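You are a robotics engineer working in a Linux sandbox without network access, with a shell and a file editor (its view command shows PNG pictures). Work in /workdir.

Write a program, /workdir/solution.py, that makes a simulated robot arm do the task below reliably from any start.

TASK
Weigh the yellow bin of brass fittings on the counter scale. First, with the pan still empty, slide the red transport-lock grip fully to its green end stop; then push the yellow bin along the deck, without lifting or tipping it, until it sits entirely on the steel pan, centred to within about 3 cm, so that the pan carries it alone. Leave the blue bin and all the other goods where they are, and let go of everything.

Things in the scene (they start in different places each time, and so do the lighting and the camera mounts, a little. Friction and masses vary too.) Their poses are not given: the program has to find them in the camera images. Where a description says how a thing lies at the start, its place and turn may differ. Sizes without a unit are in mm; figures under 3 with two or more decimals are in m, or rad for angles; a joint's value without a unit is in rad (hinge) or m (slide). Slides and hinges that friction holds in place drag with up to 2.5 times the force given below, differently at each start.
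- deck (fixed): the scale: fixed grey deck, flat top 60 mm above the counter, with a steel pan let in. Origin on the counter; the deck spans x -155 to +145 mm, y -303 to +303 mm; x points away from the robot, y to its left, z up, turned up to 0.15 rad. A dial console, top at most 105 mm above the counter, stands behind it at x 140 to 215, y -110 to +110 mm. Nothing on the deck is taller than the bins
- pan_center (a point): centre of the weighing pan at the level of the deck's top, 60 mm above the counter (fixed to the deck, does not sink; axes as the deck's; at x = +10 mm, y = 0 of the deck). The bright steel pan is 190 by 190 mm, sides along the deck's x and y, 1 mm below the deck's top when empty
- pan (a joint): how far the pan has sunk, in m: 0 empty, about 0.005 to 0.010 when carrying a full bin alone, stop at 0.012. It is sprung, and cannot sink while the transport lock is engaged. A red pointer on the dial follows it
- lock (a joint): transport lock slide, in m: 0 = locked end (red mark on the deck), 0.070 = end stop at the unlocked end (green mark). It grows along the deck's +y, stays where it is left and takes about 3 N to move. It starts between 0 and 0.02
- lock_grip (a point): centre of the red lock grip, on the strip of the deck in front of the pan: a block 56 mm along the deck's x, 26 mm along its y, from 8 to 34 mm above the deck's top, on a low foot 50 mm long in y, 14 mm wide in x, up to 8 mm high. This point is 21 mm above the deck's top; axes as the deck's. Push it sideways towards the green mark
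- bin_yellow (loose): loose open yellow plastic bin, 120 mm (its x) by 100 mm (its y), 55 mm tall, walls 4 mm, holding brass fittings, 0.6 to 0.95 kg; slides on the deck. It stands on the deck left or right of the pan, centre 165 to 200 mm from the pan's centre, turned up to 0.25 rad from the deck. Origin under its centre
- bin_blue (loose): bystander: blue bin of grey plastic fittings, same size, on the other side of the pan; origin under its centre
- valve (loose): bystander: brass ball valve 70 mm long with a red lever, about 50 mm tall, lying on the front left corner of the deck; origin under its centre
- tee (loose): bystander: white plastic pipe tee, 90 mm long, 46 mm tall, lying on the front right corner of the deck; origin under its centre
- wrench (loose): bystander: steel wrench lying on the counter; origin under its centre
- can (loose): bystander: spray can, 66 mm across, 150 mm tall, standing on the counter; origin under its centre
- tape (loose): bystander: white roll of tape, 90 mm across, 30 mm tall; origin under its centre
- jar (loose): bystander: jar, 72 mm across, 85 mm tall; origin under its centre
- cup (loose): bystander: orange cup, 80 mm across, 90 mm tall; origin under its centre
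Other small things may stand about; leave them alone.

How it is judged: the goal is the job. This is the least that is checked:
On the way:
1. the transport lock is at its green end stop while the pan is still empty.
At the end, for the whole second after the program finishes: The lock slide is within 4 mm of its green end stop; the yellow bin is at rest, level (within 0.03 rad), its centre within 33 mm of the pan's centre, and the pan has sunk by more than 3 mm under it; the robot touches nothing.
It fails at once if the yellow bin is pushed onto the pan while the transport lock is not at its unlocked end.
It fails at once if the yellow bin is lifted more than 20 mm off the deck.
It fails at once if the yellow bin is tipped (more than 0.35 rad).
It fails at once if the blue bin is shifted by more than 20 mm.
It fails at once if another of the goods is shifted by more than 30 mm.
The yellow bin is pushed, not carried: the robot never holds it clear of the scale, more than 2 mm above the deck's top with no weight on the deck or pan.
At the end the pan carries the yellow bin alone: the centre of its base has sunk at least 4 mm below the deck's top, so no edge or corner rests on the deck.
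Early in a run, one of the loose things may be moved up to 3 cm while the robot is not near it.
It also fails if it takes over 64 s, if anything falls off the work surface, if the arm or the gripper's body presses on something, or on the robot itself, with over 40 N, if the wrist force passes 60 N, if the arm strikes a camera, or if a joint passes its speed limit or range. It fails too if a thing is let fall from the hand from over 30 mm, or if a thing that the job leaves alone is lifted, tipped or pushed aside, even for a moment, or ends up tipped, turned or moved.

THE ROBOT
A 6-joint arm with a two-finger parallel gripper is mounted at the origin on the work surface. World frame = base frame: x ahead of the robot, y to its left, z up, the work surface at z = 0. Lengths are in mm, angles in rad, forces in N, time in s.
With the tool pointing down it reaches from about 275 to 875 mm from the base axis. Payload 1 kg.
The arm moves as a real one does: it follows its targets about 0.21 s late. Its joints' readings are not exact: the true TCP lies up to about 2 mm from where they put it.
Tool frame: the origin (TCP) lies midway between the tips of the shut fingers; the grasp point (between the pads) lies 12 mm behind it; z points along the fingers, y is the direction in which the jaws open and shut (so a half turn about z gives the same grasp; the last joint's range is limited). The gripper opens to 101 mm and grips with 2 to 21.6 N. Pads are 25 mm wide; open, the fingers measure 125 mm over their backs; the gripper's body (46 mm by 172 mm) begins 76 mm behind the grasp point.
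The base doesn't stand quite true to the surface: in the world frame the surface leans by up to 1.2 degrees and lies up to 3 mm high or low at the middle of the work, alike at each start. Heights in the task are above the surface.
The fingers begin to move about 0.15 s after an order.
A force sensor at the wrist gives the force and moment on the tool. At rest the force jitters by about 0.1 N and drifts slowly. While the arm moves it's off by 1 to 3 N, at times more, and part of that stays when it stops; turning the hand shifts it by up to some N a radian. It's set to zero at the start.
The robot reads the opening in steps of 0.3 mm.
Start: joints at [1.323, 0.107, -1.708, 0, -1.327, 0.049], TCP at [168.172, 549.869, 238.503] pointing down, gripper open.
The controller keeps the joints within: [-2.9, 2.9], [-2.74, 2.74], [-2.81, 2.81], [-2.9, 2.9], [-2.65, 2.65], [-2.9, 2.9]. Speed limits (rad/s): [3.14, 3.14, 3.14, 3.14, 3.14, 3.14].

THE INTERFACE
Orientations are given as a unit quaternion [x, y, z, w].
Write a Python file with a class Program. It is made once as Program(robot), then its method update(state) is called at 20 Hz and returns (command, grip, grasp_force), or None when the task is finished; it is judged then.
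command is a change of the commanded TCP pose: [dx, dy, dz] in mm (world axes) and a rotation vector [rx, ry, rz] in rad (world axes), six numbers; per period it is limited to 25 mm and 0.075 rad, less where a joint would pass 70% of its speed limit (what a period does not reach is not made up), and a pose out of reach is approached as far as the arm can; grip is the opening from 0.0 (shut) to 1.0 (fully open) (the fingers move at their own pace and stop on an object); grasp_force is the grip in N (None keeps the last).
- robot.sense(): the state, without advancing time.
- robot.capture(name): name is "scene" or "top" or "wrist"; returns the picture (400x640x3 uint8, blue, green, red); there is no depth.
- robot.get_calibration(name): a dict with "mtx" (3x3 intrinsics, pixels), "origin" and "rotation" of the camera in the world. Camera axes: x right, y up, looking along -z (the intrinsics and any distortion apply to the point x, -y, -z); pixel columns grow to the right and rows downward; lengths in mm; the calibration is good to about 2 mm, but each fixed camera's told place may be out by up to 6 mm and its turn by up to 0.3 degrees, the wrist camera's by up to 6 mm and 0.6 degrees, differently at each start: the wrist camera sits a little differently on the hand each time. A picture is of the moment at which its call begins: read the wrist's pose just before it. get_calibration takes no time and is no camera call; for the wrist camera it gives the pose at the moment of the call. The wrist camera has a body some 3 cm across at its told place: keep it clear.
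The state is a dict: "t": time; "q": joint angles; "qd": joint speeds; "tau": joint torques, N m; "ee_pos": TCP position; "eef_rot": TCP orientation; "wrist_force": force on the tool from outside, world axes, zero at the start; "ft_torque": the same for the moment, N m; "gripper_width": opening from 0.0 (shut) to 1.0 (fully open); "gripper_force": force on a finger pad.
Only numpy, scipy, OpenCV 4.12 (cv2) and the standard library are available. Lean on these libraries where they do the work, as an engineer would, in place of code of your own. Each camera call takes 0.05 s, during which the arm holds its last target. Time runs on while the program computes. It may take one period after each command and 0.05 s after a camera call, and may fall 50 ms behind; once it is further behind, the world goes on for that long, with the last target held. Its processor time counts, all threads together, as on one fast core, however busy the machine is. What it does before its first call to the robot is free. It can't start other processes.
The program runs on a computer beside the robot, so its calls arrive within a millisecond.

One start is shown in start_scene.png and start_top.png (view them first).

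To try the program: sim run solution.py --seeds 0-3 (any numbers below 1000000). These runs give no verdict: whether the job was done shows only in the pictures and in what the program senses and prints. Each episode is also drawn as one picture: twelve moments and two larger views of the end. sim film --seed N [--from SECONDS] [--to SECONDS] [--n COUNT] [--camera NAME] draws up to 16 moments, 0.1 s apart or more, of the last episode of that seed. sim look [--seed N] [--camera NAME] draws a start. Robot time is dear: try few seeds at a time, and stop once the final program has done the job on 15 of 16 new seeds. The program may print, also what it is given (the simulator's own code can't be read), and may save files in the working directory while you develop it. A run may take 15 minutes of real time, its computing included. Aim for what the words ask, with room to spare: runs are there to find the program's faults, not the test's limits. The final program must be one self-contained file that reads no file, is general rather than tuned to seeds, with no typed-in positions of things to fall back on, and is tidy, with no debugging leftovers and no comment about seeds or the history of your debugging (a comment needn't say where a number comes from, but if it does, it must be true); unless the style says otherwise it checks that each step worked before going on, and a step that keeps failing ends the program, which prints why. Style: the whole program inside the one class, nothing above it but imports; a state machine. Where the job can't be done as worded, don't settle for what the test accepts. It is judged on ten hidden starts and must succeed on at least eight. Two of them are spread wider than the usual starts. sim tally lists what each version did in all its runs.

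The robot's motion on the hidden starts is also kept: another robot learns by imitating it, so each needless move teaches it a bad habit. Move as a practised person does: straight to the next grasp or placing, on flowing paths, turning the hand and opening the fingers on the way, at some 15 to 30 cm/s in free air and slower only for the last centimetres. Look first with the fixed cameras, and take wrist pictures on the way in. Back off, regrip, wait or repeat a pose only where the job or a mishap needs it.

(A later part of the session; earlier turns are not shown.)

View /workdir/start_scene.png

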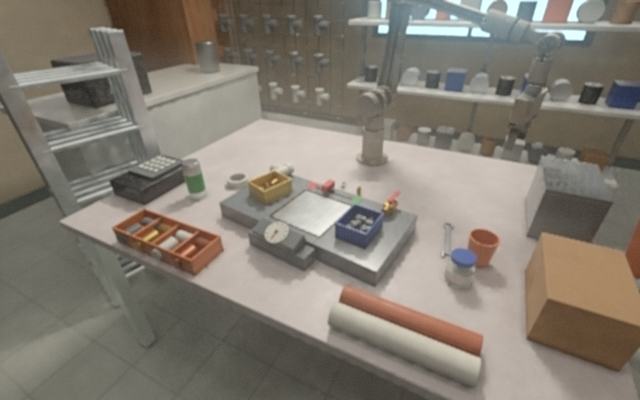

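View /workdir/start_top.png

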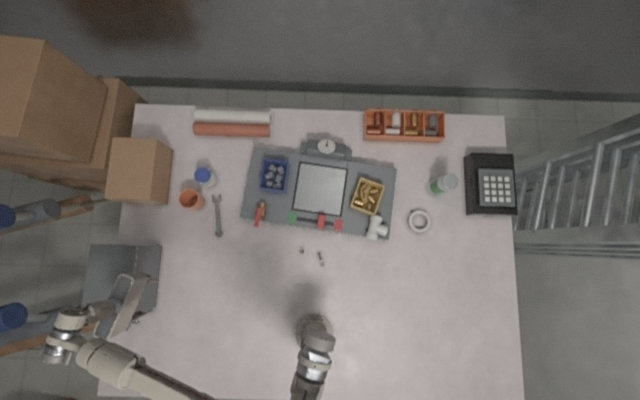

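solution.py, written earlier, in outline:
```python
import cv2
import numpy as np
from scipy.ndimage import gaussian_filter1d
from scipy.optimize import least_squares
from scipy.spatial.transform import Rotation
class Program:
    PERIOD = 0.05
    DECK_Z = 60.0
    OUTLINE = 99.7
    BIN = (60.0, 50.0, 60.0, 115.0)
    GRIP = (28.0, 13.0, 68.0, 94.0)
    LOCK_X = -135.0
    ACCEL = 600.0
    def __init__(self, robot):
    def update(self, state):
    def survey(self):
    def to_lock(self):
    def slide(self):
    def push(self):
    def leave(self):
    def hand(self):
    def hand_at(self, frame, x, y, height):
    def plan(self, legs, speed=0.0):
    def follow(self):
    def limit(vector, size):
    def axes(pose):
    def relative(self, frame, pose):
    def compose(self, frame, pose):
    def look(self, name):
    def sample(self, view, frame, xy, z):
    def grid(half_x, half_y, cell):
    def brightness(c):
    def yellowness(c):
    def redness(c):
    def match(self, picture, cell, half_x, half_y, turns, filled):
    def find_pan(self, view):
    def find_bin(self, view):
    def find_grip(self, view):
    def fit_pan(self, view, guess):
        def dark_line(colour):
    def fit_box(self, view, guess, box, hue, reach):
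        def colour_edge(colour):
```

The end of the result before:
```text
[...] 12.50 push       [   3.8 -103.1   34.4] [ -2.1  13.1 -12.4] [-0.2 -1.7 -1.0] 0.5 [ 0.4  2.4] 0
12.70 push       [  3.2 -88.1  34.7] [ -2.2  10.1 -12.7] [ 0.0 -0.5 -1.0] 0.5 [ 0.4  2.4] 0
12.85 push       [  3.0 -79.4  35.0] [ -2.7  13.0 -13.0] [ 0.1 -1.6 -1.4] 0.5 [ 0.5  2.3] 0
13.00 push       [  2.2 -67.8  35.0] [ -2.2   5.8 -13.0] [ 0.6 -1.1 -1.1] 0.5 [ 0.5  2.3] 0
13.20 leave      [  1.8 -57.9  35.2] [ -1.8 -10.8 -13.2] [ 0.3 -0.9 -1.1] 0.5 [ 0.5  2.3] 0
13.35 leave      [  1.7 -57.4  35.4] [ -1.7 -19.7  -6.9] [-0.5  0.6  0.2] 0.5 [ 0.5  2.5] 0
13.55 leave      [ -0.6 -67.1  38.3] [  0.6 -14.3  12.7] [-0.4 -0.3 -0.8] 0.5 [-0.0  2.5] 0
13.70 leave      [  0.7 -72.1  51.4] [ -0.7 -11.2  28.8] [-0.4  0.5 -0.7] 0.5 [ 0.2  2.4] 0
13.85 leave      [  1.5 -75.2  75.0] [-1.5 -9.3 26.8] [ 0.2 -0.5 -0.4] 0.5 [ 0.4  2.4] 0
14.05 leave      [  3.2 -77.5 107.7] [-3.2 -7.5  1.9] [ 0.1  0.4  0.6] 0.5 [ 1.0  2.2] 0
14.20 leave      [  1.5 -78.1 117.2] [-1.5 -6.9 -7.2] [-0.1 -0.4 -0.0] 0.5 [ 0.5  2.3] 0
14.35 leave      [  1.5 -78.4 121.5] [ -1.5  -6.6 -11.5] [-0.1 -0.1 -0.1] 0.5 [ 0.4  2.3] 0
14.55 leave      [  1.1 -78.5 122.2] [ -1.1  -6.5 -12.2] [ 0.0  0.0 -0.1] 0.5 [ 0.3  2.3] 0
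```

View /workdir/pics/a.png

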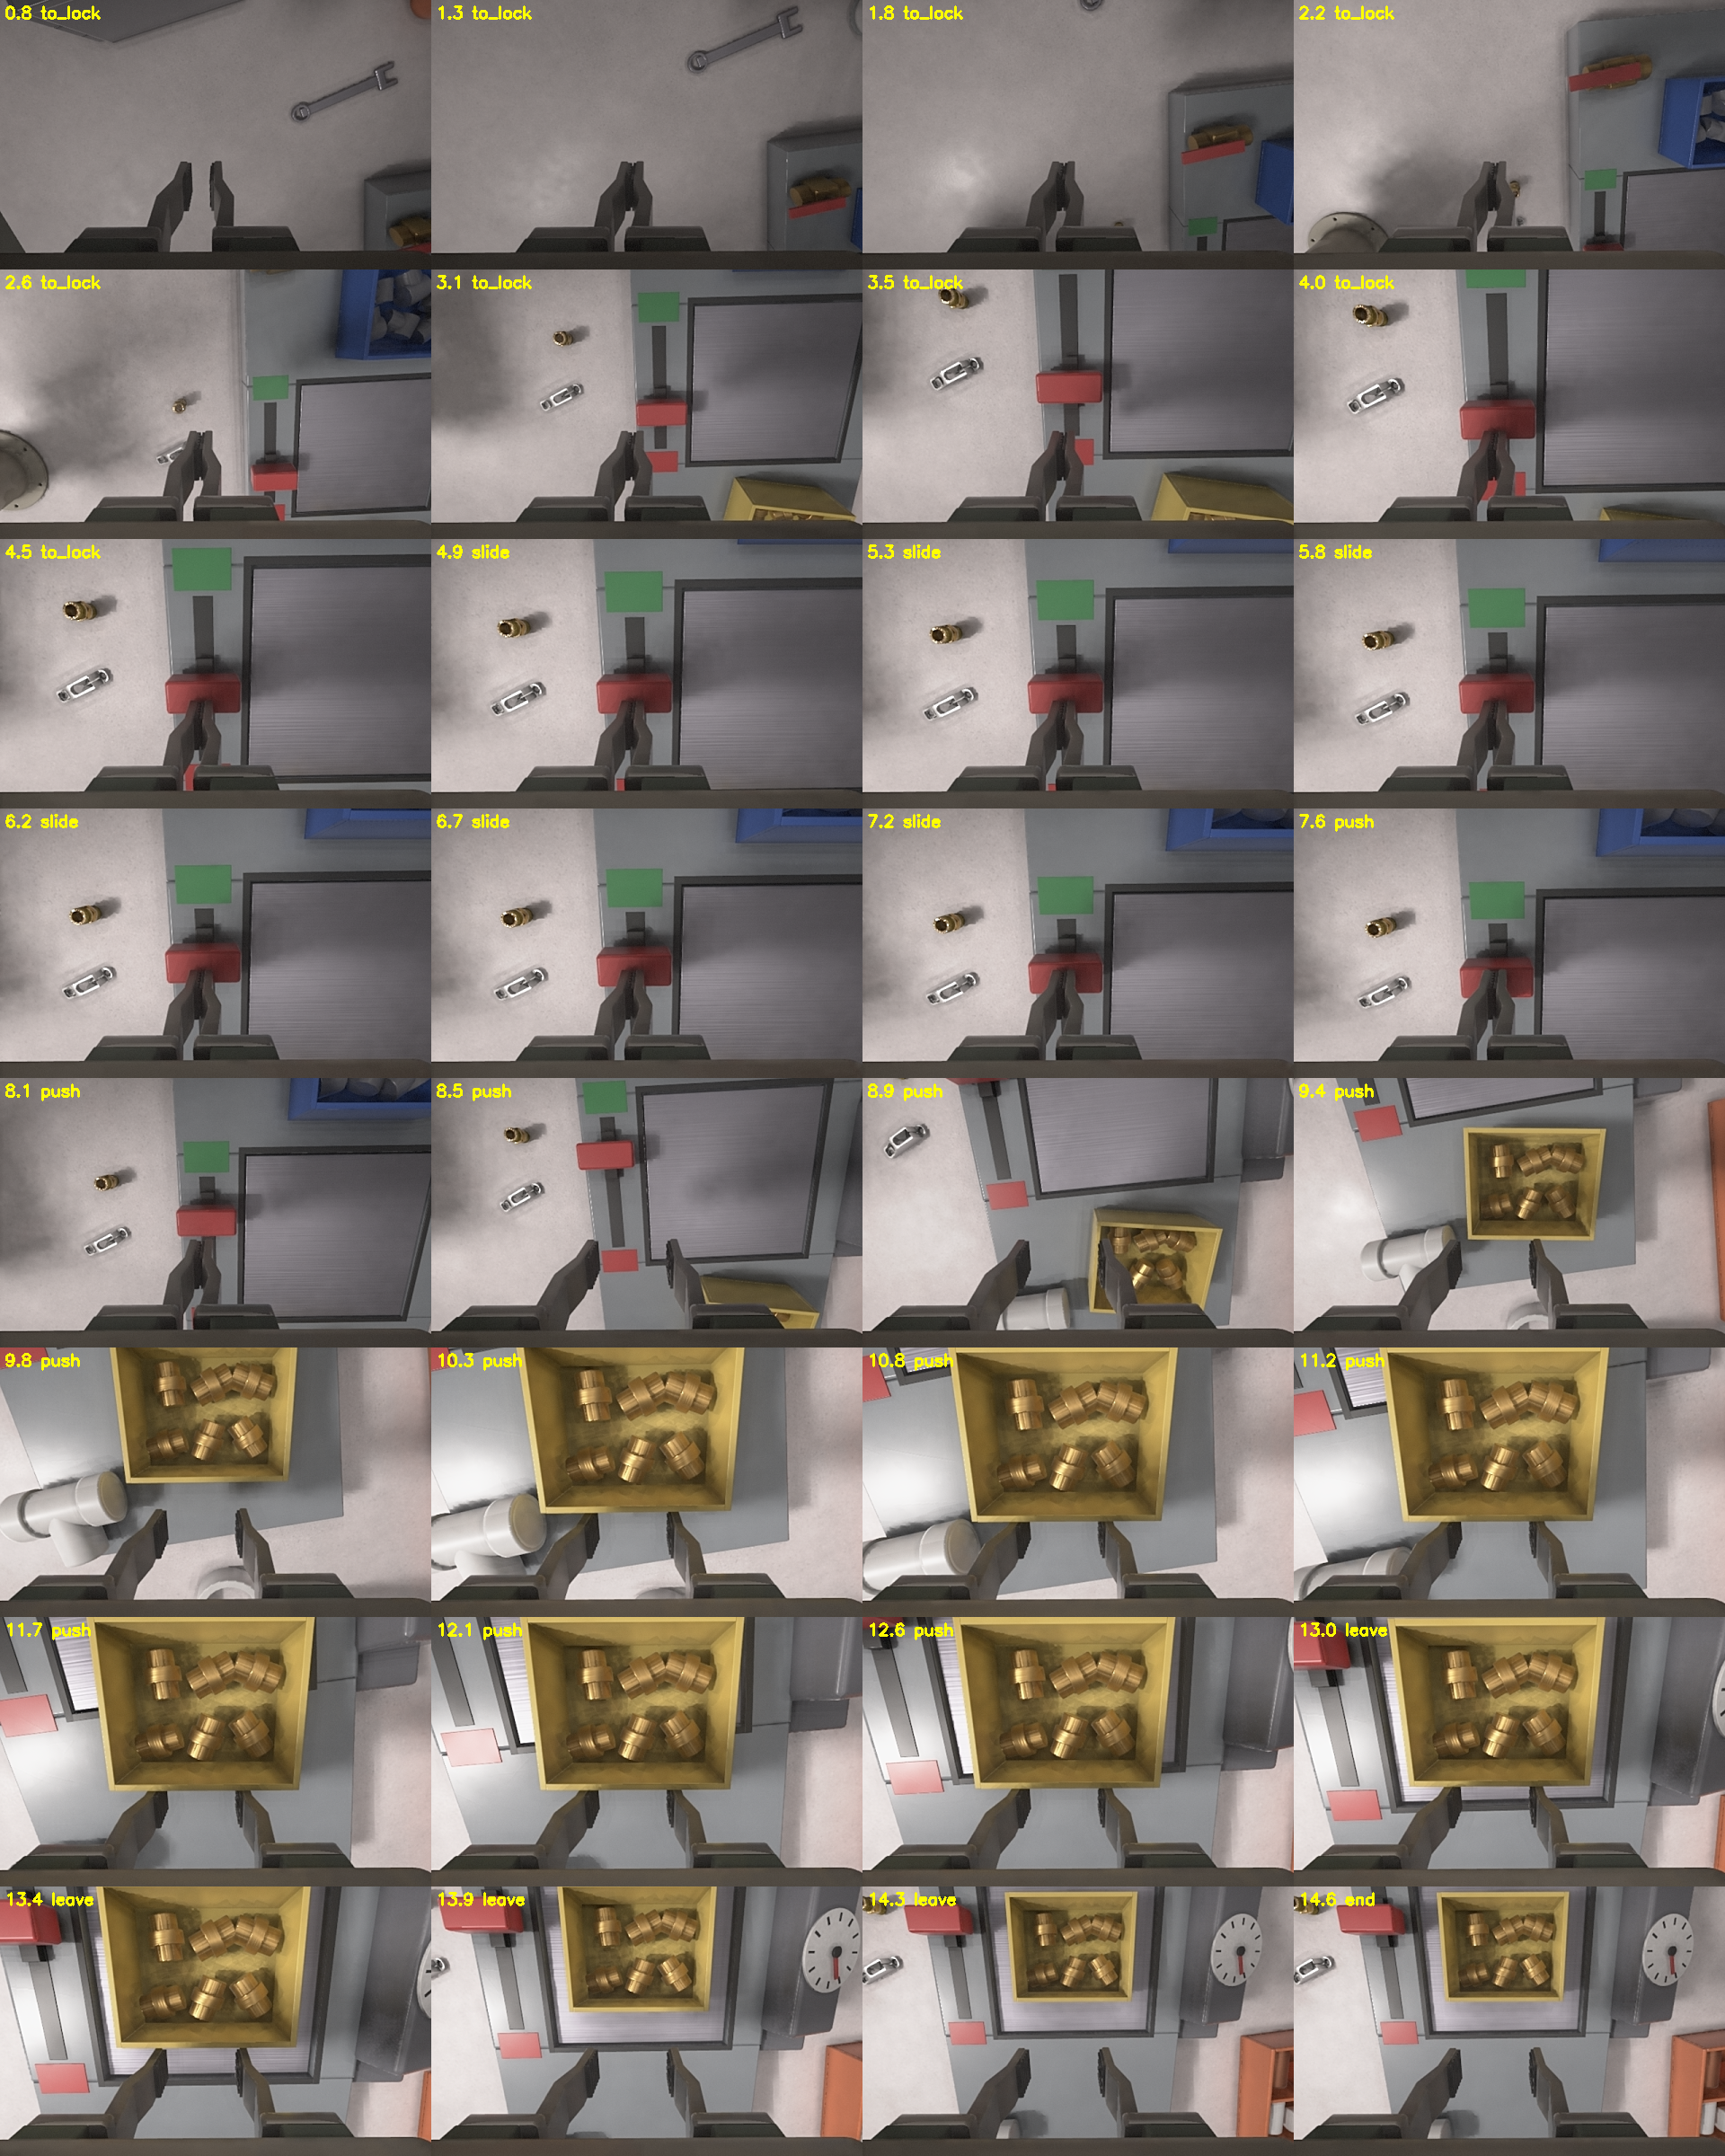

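```bash
cd /workdir; cat > off4.py <<'E'
import pickle,numpy as np,time,sys
from solution import Program
np.set_printoptions(precision=2,suppress=True,linewidth=200)
log,views=pickle.load(open(f'data/r{sys.argv[1]}.pkl','rb'))
p=Program(None)
for v in views:
    if v['name']!='wrist' or v['t']<2: continue
    p.pan=v['pan'];p.state=v['st']
    a=p.fit_pan(v,p.pan);print(round(v['t'],2),p.relative(p.pan,p.hand())[:2],'pan',None if a is None else (p.relative(p.pan,a),p.dbg))
    if a is not None and p.dbg[0].sum()>40:p.pan=a
    for n,f in (('grip',p.find_grip),('bin',p.find_bin)):
        t=time.process_time();b=f(v)
        if b is not None:print('       ',n,p.relative(p.pan,b),p.relative(p.hand(),b),*p.dbg,round(time.process_time()-t,3))
E
python3 off4.py 0; for s in $(seq 100 123); do sim look --seed $s --camera top >/dev/null; done; python3 - <<'E'
import cv2,numpy as np
i=[cv2.imread(f'/workdir/pics/look_{s}.png') for s in range(100,124)];print(i[0].shape)
f=i[0].shape[1]/640
i=[cv2.resize(a[int(110*f):int(270*f),int(200*f):int(440*f)],(480,320),interpolation=cv2.INTER_CUBIC) for a in i]
cv2.imwrite('/workdir/pics/a.png',np.vstack([np.hstack(i[k:k+4]) for k in range(0,24,4)]))
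E
```

View /workdir/pics/a.png

```text
2.2 [-265.49  176.01] pan (array([3.44, 5.48, 0.  ]), (array([ 0, 14, 12,  0]), array([-5.5, -0.4,  0. , -6.1])))
        grip [-141.47   23.53   -0.06] [ 133.69 -144.07    0.01] [ 9  0  0 20] [ 0.9 -8.5  2.2 -0. ] 0.005
2.65 [-211.45   79.15] pan (array([4.74, 8.8 , 0.03]), (array([ 0,  2, 16, 20]), array([-5.8, -4.4, -0.2, -1.1])))
        grip [-131.58  -14.24    0.03] [ 83.35 -90.3    0.06] [20 20 20 20] [-1.3 -2.2 -1.7 -2.2] 0.004
3.1 [-156.68  -16.15] pan (array([3.99, 4.87, 0.  ]), (array([ 9, 14, 20,  9]), array([-3.5, -3. , -1.2, -3. ])))
        grip [-135.49  -20.07    0.01] [25.25  0.67  0.02] [20  0 20 20] [-1.  -5.3 -1.  -1. ] 0.006
3.55 [-133.61  -55.13] pan (array([4.7 , 7.39, 0.02]), (array([ 0,  0, 18, 20]), array([-5.9, -6.1, -0.1,  0.1])))
        grip [-131.05  -17.54    0.01] [ 2.54 37.59  0.01] [20 20 20 20] [-1.3 -2.  -1.3 -2. ] 0.004
4.0 [-132.49  -34.22] pan (array([4.8 , 8.23, 0.02]), (array([ 0,  0, 20, 18]), array([-5.9, -6.1, -0.1,  0.1])))
        grip [-130.78  -15.77   -0.01] [ 1.68 18.46 -0.01] [20 12 20 13] [-1.6 -1.7 -1.4 -2.2] 0.007
4.45 [-131.85  -10.08] pan (array([5.15, 8.08, 0.02]), (array([ 0,  0, 19, 17]), array([-6. , -6.6,  0.1, -0.4])))
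        grip [-130.98    4.43   -0.02] [ 0.9  14.51 -0.02] [19 13 20 14] [-1.5 -1.6 -1.4 -2.7] 0.005
4.9 [-131.93    6.25] pan (array([5.23, 1.95, 0.01]), (array([ 0, 15, 17,  0]), array([-5.9,  0. , -0.1,  0.7])))
        grip [-131.08   20.72   -0.02] [ 0.88 14.47 -0.02] [19 12 20 11] [-1.5 -1.4 -1.5 -2.8] 0.004
5.35 [-131.97   12.43] pan (array([5.42, 2.32, 0.02]), (array([ 0, 15, 16,  0]), array([-6. , -0.1,  0. ,  6.1])))
        grip [-131.17   26.45   -0.  ] [ 0.83 14.02 -0.01] [19 13 20  9] [-1.5 -1.  -1.4 -3. ] 0.004
5.8 [-132.04   18.47] pan (array([5.45, 2.52, 0.02]), (array([ 0, 15, 15,  0]), array([-5.9, -0. , -0.1, -2.7])))
        grip [-131.18   32.89   -0.02] [ 0.88 14.42 -0.02] [19 13 20 10] [-1.6 -1.4 -1.4 -2.9] 0.008
6.25 [-132.08   23.89] pan (array([5.45, 2.48, 0.01]), (array([ 0, 15, 15,  0]), array([-5.8, -0.2, -0.2, -4.4])))
        grip [-131.19   38.24   -0.02] [ 0.92 14.34 -0.02] [19 14 20 10] [-1.6 -1.3 -1.5 -2.9] 0.005
6.7 [-131.96   26.83] pan (array([5.5 , 2.18, 0.02]), (array([ 0, 15, 15,  0]), array([-6., -0., -0., -6.])))
        grip [-131.09   37.57    0.01] [ 0.89 10.73  0.01] [18 13 20  3] [-1.5 -0.8 -1.4 -3.2] 0.005
7.15 [-131.83   32.78] pan (array([5.84, 2.57, 0.02]), (array([ 0, 15, 14,  0]), array([-6.1, -0.1,  0.2, -5.9])))
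        grip [-130.77   37.27    0.07] [1.07 4.48 0.07] [18 14 20  6] [-1.8 -1.  -1.2 -4.2] 0.003
7.6 [-131.78   36.55] pan (array([5.83, 2.72, 0.02]), (array([ 0, 15, 13,  0]), array([-6.1, -0.1,  0.1, -5.9])))
        grip [-130.84   36.89    0.08] [0.94 0.35 0.07] [18 15 19  4] [-1.4 -0.6 -1.2 -3.2] 0.003
8.05 [-132.57   26.6 ] pan (array([3.82, 3.34, 0.01]), (array([12, 19, 18,  0]), array([-2.7, -0.5, -2. , -5. ])))
        grip [-134.98   36.8    -0.  ] [ 1.12 12.42  0.01] [20  0 20 20] [-1.5 -5.3 -1.5 -1. ] 0.004
8.5 [-102.9   -35.07] pan (array([1.99, 4.67, 0.05]), (array([18, 10, 13, 14]), array([-2.3, -2.5, -2.2, -1.3])))
        grip [-131.79   38.86   -0.03] [-31.18  71.05   0.05] [20 20 20 20] [-2.3 -0.5 -2.2 -0.5] 0.004
8.95 [ -59.91 -124.66] pan (array([5.01, 5.23, 0.01]), (array([ 0,  0, 12, 20]), array([-5.9, -6.1, -1.2,  0. ])))
        grip [-134.47   36.26    0.01] [-88.36 153.77   0.09] [ 0  0  0 20] [-6. -6. -6.  0.] 0.004
        bin [  20.19 -174.81   -0.14] [ 84.19 -42.94  -0.06] [20 20 20  4] [-0.9 -0.1 -1.1  4. ] 0.011
9.4 [ -16.34 -214.  ] pan (array([5.72, 4.17, 0.01]), (array([ 0,  0,  3, 20]), array([-6., -6., -6.,  0.])))
        bin [  19.44 -174.83   -0.15] [29.99 43.76 -0.01] [20 20 20 20] [-0.5 -0.  -0.5  0. ] 0.011
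9.85 [   3.62 -254.48] pan None
        bin [  19.48 -175.01   -0.15] [ 2.82 80.98  0.02] [18  0 19 20] [-0.8 -6.1 -0.7  0.1] 0.011
10.3 [   6.21 -242.73] pan None
        bin [  19.66 -174.51   -0.15] [ 2.22 69.5   0.02] [19  0 19 20] [-0.8 -6.2 -0.7 -0. ] 0.013
10.75 [   9.75 -221.41] pan None
        bin [ 48.64 -62.24  -0.39] [ 12.63 163.36  -0.23] [ 1  0  0 11] [-6.6 -6.3 -5.4  0. ] 0.014
11.2 [   9.83 -193.64] pan None
        bin [ 46.21 -37.55  -0.4 ] [ 13.86 159.68  -0.26] [3 0 0 9] [-3.5 -6.6 -7.7 -0.2] 0.022
11.65 [   8.28 -163.37] pan (array([5.5 , 8.06, 0.04]), (array([2, 0, 7, 5]), array([-5.1, -6.6, -6.5, -2.6])))
        bin [ 44.36 -17.01  -0.54] [ 19.5  149.48  -0.43] [ 2  0  0 12] [-6.1 -4.  -4.9 -0.1] 0.013
12.1 [   6.38 -131.41] pan (array([  6.11, -12.73,  -0.06]), (array([ 8,  0,  4, 10]), array([-4.1, -5.2, -6.3,  0. ])))
        bin [35.16 15.75 -0.5 ] [ 17.14 148.96  -0.42] [ 3  0  0 13] [-7.5 -3.9 -4.5  0. ] 0.012
12.55 [  3.56 -99.63] pan (array([-2.22, 18.32,  0.05]), (array([10,  0,  0,  7]), array([-3.4, -9.6, -6.7, -0.8])))
        bin [27.65 48.6  -0.46] [ 17.43 149.16  -0.42] [ 3  0  0 12] [-6.6 -4.5 -4.9 -0.1] 0.013
13.0 [  2.23 -67.76] pan (array([-1.1 ,  7.24,  0.02]), (array([15,  0,  0, 14]), array([-0.1, -6. ,  5.5,  0.1])))
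        grip [-131.1    37.01   -0.02] [-134.57  103.18   -0.01] [20  4  0 16] [-0.1 -5.6 -5.9 -0.3] 0.005
        bin [ 9.51 -1.58  0.01] [ 6.49 66.26  0.02] [ 0  0 20 20] [-5.1 -6.4 -1.4 -1.3] 0.021
13.45 [  1.58 -62.01] pan (array([-1.3 ,  7.4 ,  0.02]), (array([14,  0,  0, 12]), array([-0.2, -6.1, -5.7,  0.1])))
        grip [-131.21   36.92   -0.02] [-132.61   99.15   -0.02] [20  5  0 17] [ 0.1 -6.  -6.1 -0.3] 0.004
        bin [ 9.36 10.21  0.01] [ 7.91 72.2   0.01] [ 0  0 19 20] [-5.8 -6.  -0.7 -0. ] 0.013
13.9 [  2.18 -75.95] pan (array([-0.49,  6.23,  0.02]), (array([16,  0,  0, 17]), array([-0.4, -6. ,  5.3,  0. ])))
        grip [-129.51   35.76   -0.01] [-131.62  111.8    -0.01] [20 20 17 20] [-2.  -1.8 -2.6 -1.7] 0.006
        bin [14.38 91.83 -0.31] [ 12.31 167.77  -0.31] [ 3  0  0 11] [-8.  -3.6 -4.   0.1] 0.019
14.35 [  1.48 -78.44] pan (array([-0.07,  5.85,  0.02]), (array([17,  0,  0, 20]), array([-0.5, -6. , -6.4,  0. ])))
        grip [-129.71   35.67    0.  ] [-131.1   114.21    0.  ] [20 20 19 20] [-2.  -1.5 -2.2 -1.4] 0.006
        bin [4.61 4.98 0.01] [ 3.19 83.42  0.  ] [20 20  0 20] [-2.2 -2.2 -3.3 -2.3] 0.011
14.55 [  1.12 -78.51] pan (array([-0.14,  5.87,  0.02]), (array([17,  0,  0, 20]), array([-0.3, -6. , -6.6,  0. ])))
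        grip [-129.76   35.73    0.  ] [-130.8   114.33    0.  ] [20 20 18 20] [-2.  -1.5 -2.1 -1.5] 0.005
        bin [4.66 4.99 0.01] [ 3.59 83.5   0.  ] [20 20  0 20] [-2.3 -2.2 -3.2 -2.3] 0.016
[ WARN:0@0.016] global loadsave.cpp:275 findDecoder imread_('/workdir/pics/look_100.png'): can't open/read file: check file path/integrity
[ WARN:0@0.016] global loadsave.cpp:275 findDecoder imread_('/workdir/pics/look_101.png'): can't open/read file: check file path/integrity
[ WARN:0@0.016] global loadsave.cpp:275 findDecoder imread_('/workdir/pics/look_102.png'): can't open/read file: check file path/integrity
[ WARN:0@0.016] global loadsave.cpp:275 findDecoder imread_('/workdir/pics/look_103.png'): can't open/read file: check file path/integrity
[ WARN:0@0.016] global loadsave.cpp:275 findDecoder imread_('/workdir/pics/look_104.png'): can't open/read file: check file path/integrity
[ WARN:0@0.016] global loadsave.cpp:275 findDecoder imread_('/workdir/pics/look_105.png'): can't open/read file: check file path/integrity
[ WARN:0@0.016] global loadsave.cpp:275 findDecoder imread_('/workdir/pics/look_106.png'): can't open/read file: check file path/integrity
[ WARN:0@0.016] global loadsave.cpp:275 findDecoder imread_('/workdir/pics/look_107.png'): can't open/read file: check file path/integrity
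[ WARN:0@0.016] global loadsave.cpp:275 findDecoder imread_('/workdir/pics/look_108.png'): can't open/read file: check file path/integrity
[ WARN:0@0.016] global loadsave.cpp:275 findDecoder imread_('/workdir/pics/look_109.png'): can't open/read file: check file path/integrity
[ WARN:0@0.016] global loadsave.cpp:275 findDecoder imread_('/workdir/pics/look_110.png'): can't open/read file: check file path/integrity
[ WARN:0@0.016] global loadsave.cpp:275 findDecoder imread_('/workdir/pics/look_111.png'): can't open/read file: check file path/integrity
[ WARN:0@0.016] global loadsave.cpp:275 findDecoder imread_('/workdir/pics/look_112.png'): can't open/read file: check file path/integrity
[ WARN:0@0.016] global loadsave.cpp:275 findDecoder imread_('/workdir/pics/look_113.png'): can't open/read file: check file path/integrity
[ WARN:0@0.016] global loadsave.cpp:275 findDecoder imread_('/workdir/pics/look_114.png'): can't open/read file: check file path/integrity
[ WARN:0@0.016] global loadsave.cpp:275 findDecoder imread_('/workdir/pics/look_115.png'): can't open/read file: check file path/integrity
[ WARN:0@0.016] global loadsave.cpp:275 findDecoder imread_('/workdir/pics/look_116.png'): can't open/read file: check file path/integrity
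[ WARN:0@0.016] global loadsave.cpp:275 findDecoder imread_('/workdir/pics/look_117.png'): can't open/read file: check file path/integrity
[ WARN:0@0.016] global loadsave.cpp:275 findDecoder imread_('/workdir/pics/look_118.png'): can't open/read file: check file path/integrity
[ WARN:0@0.016] global loadsave.cpp:275 findDecoder imread_('/workdir/pics/look_119.png'): can't open/read file: check file path/integrity
[ WARN:0@0.016] global loadsave.cpp:275 findDecoder imread_('/workdir/pics/look_120.png'): can't open/read file: check file path/integrity
[ WARN:0@0.016] global loadsave.cpp:275 findDecoder imread_('/workdir/pics/look_121.png'): can't open/read file: check file path/integrity
[ WARN:0@0.016] global loadsave.cpp:275 findDecoder imread_('/workdir/pics/look_122.png'): can't open/read file: check file path/integrity
[ WARN:0@0.016] global loadsave.cpp:275 findDecoder imread_('/workdir/pics/look_123.png'): can't open/read file: check file path/integrity
Traceback (most recent call last):
  File "<stdin>", line 2, in <module>
AttributeError: 'NoneType' object has no attribute 'shape'
```

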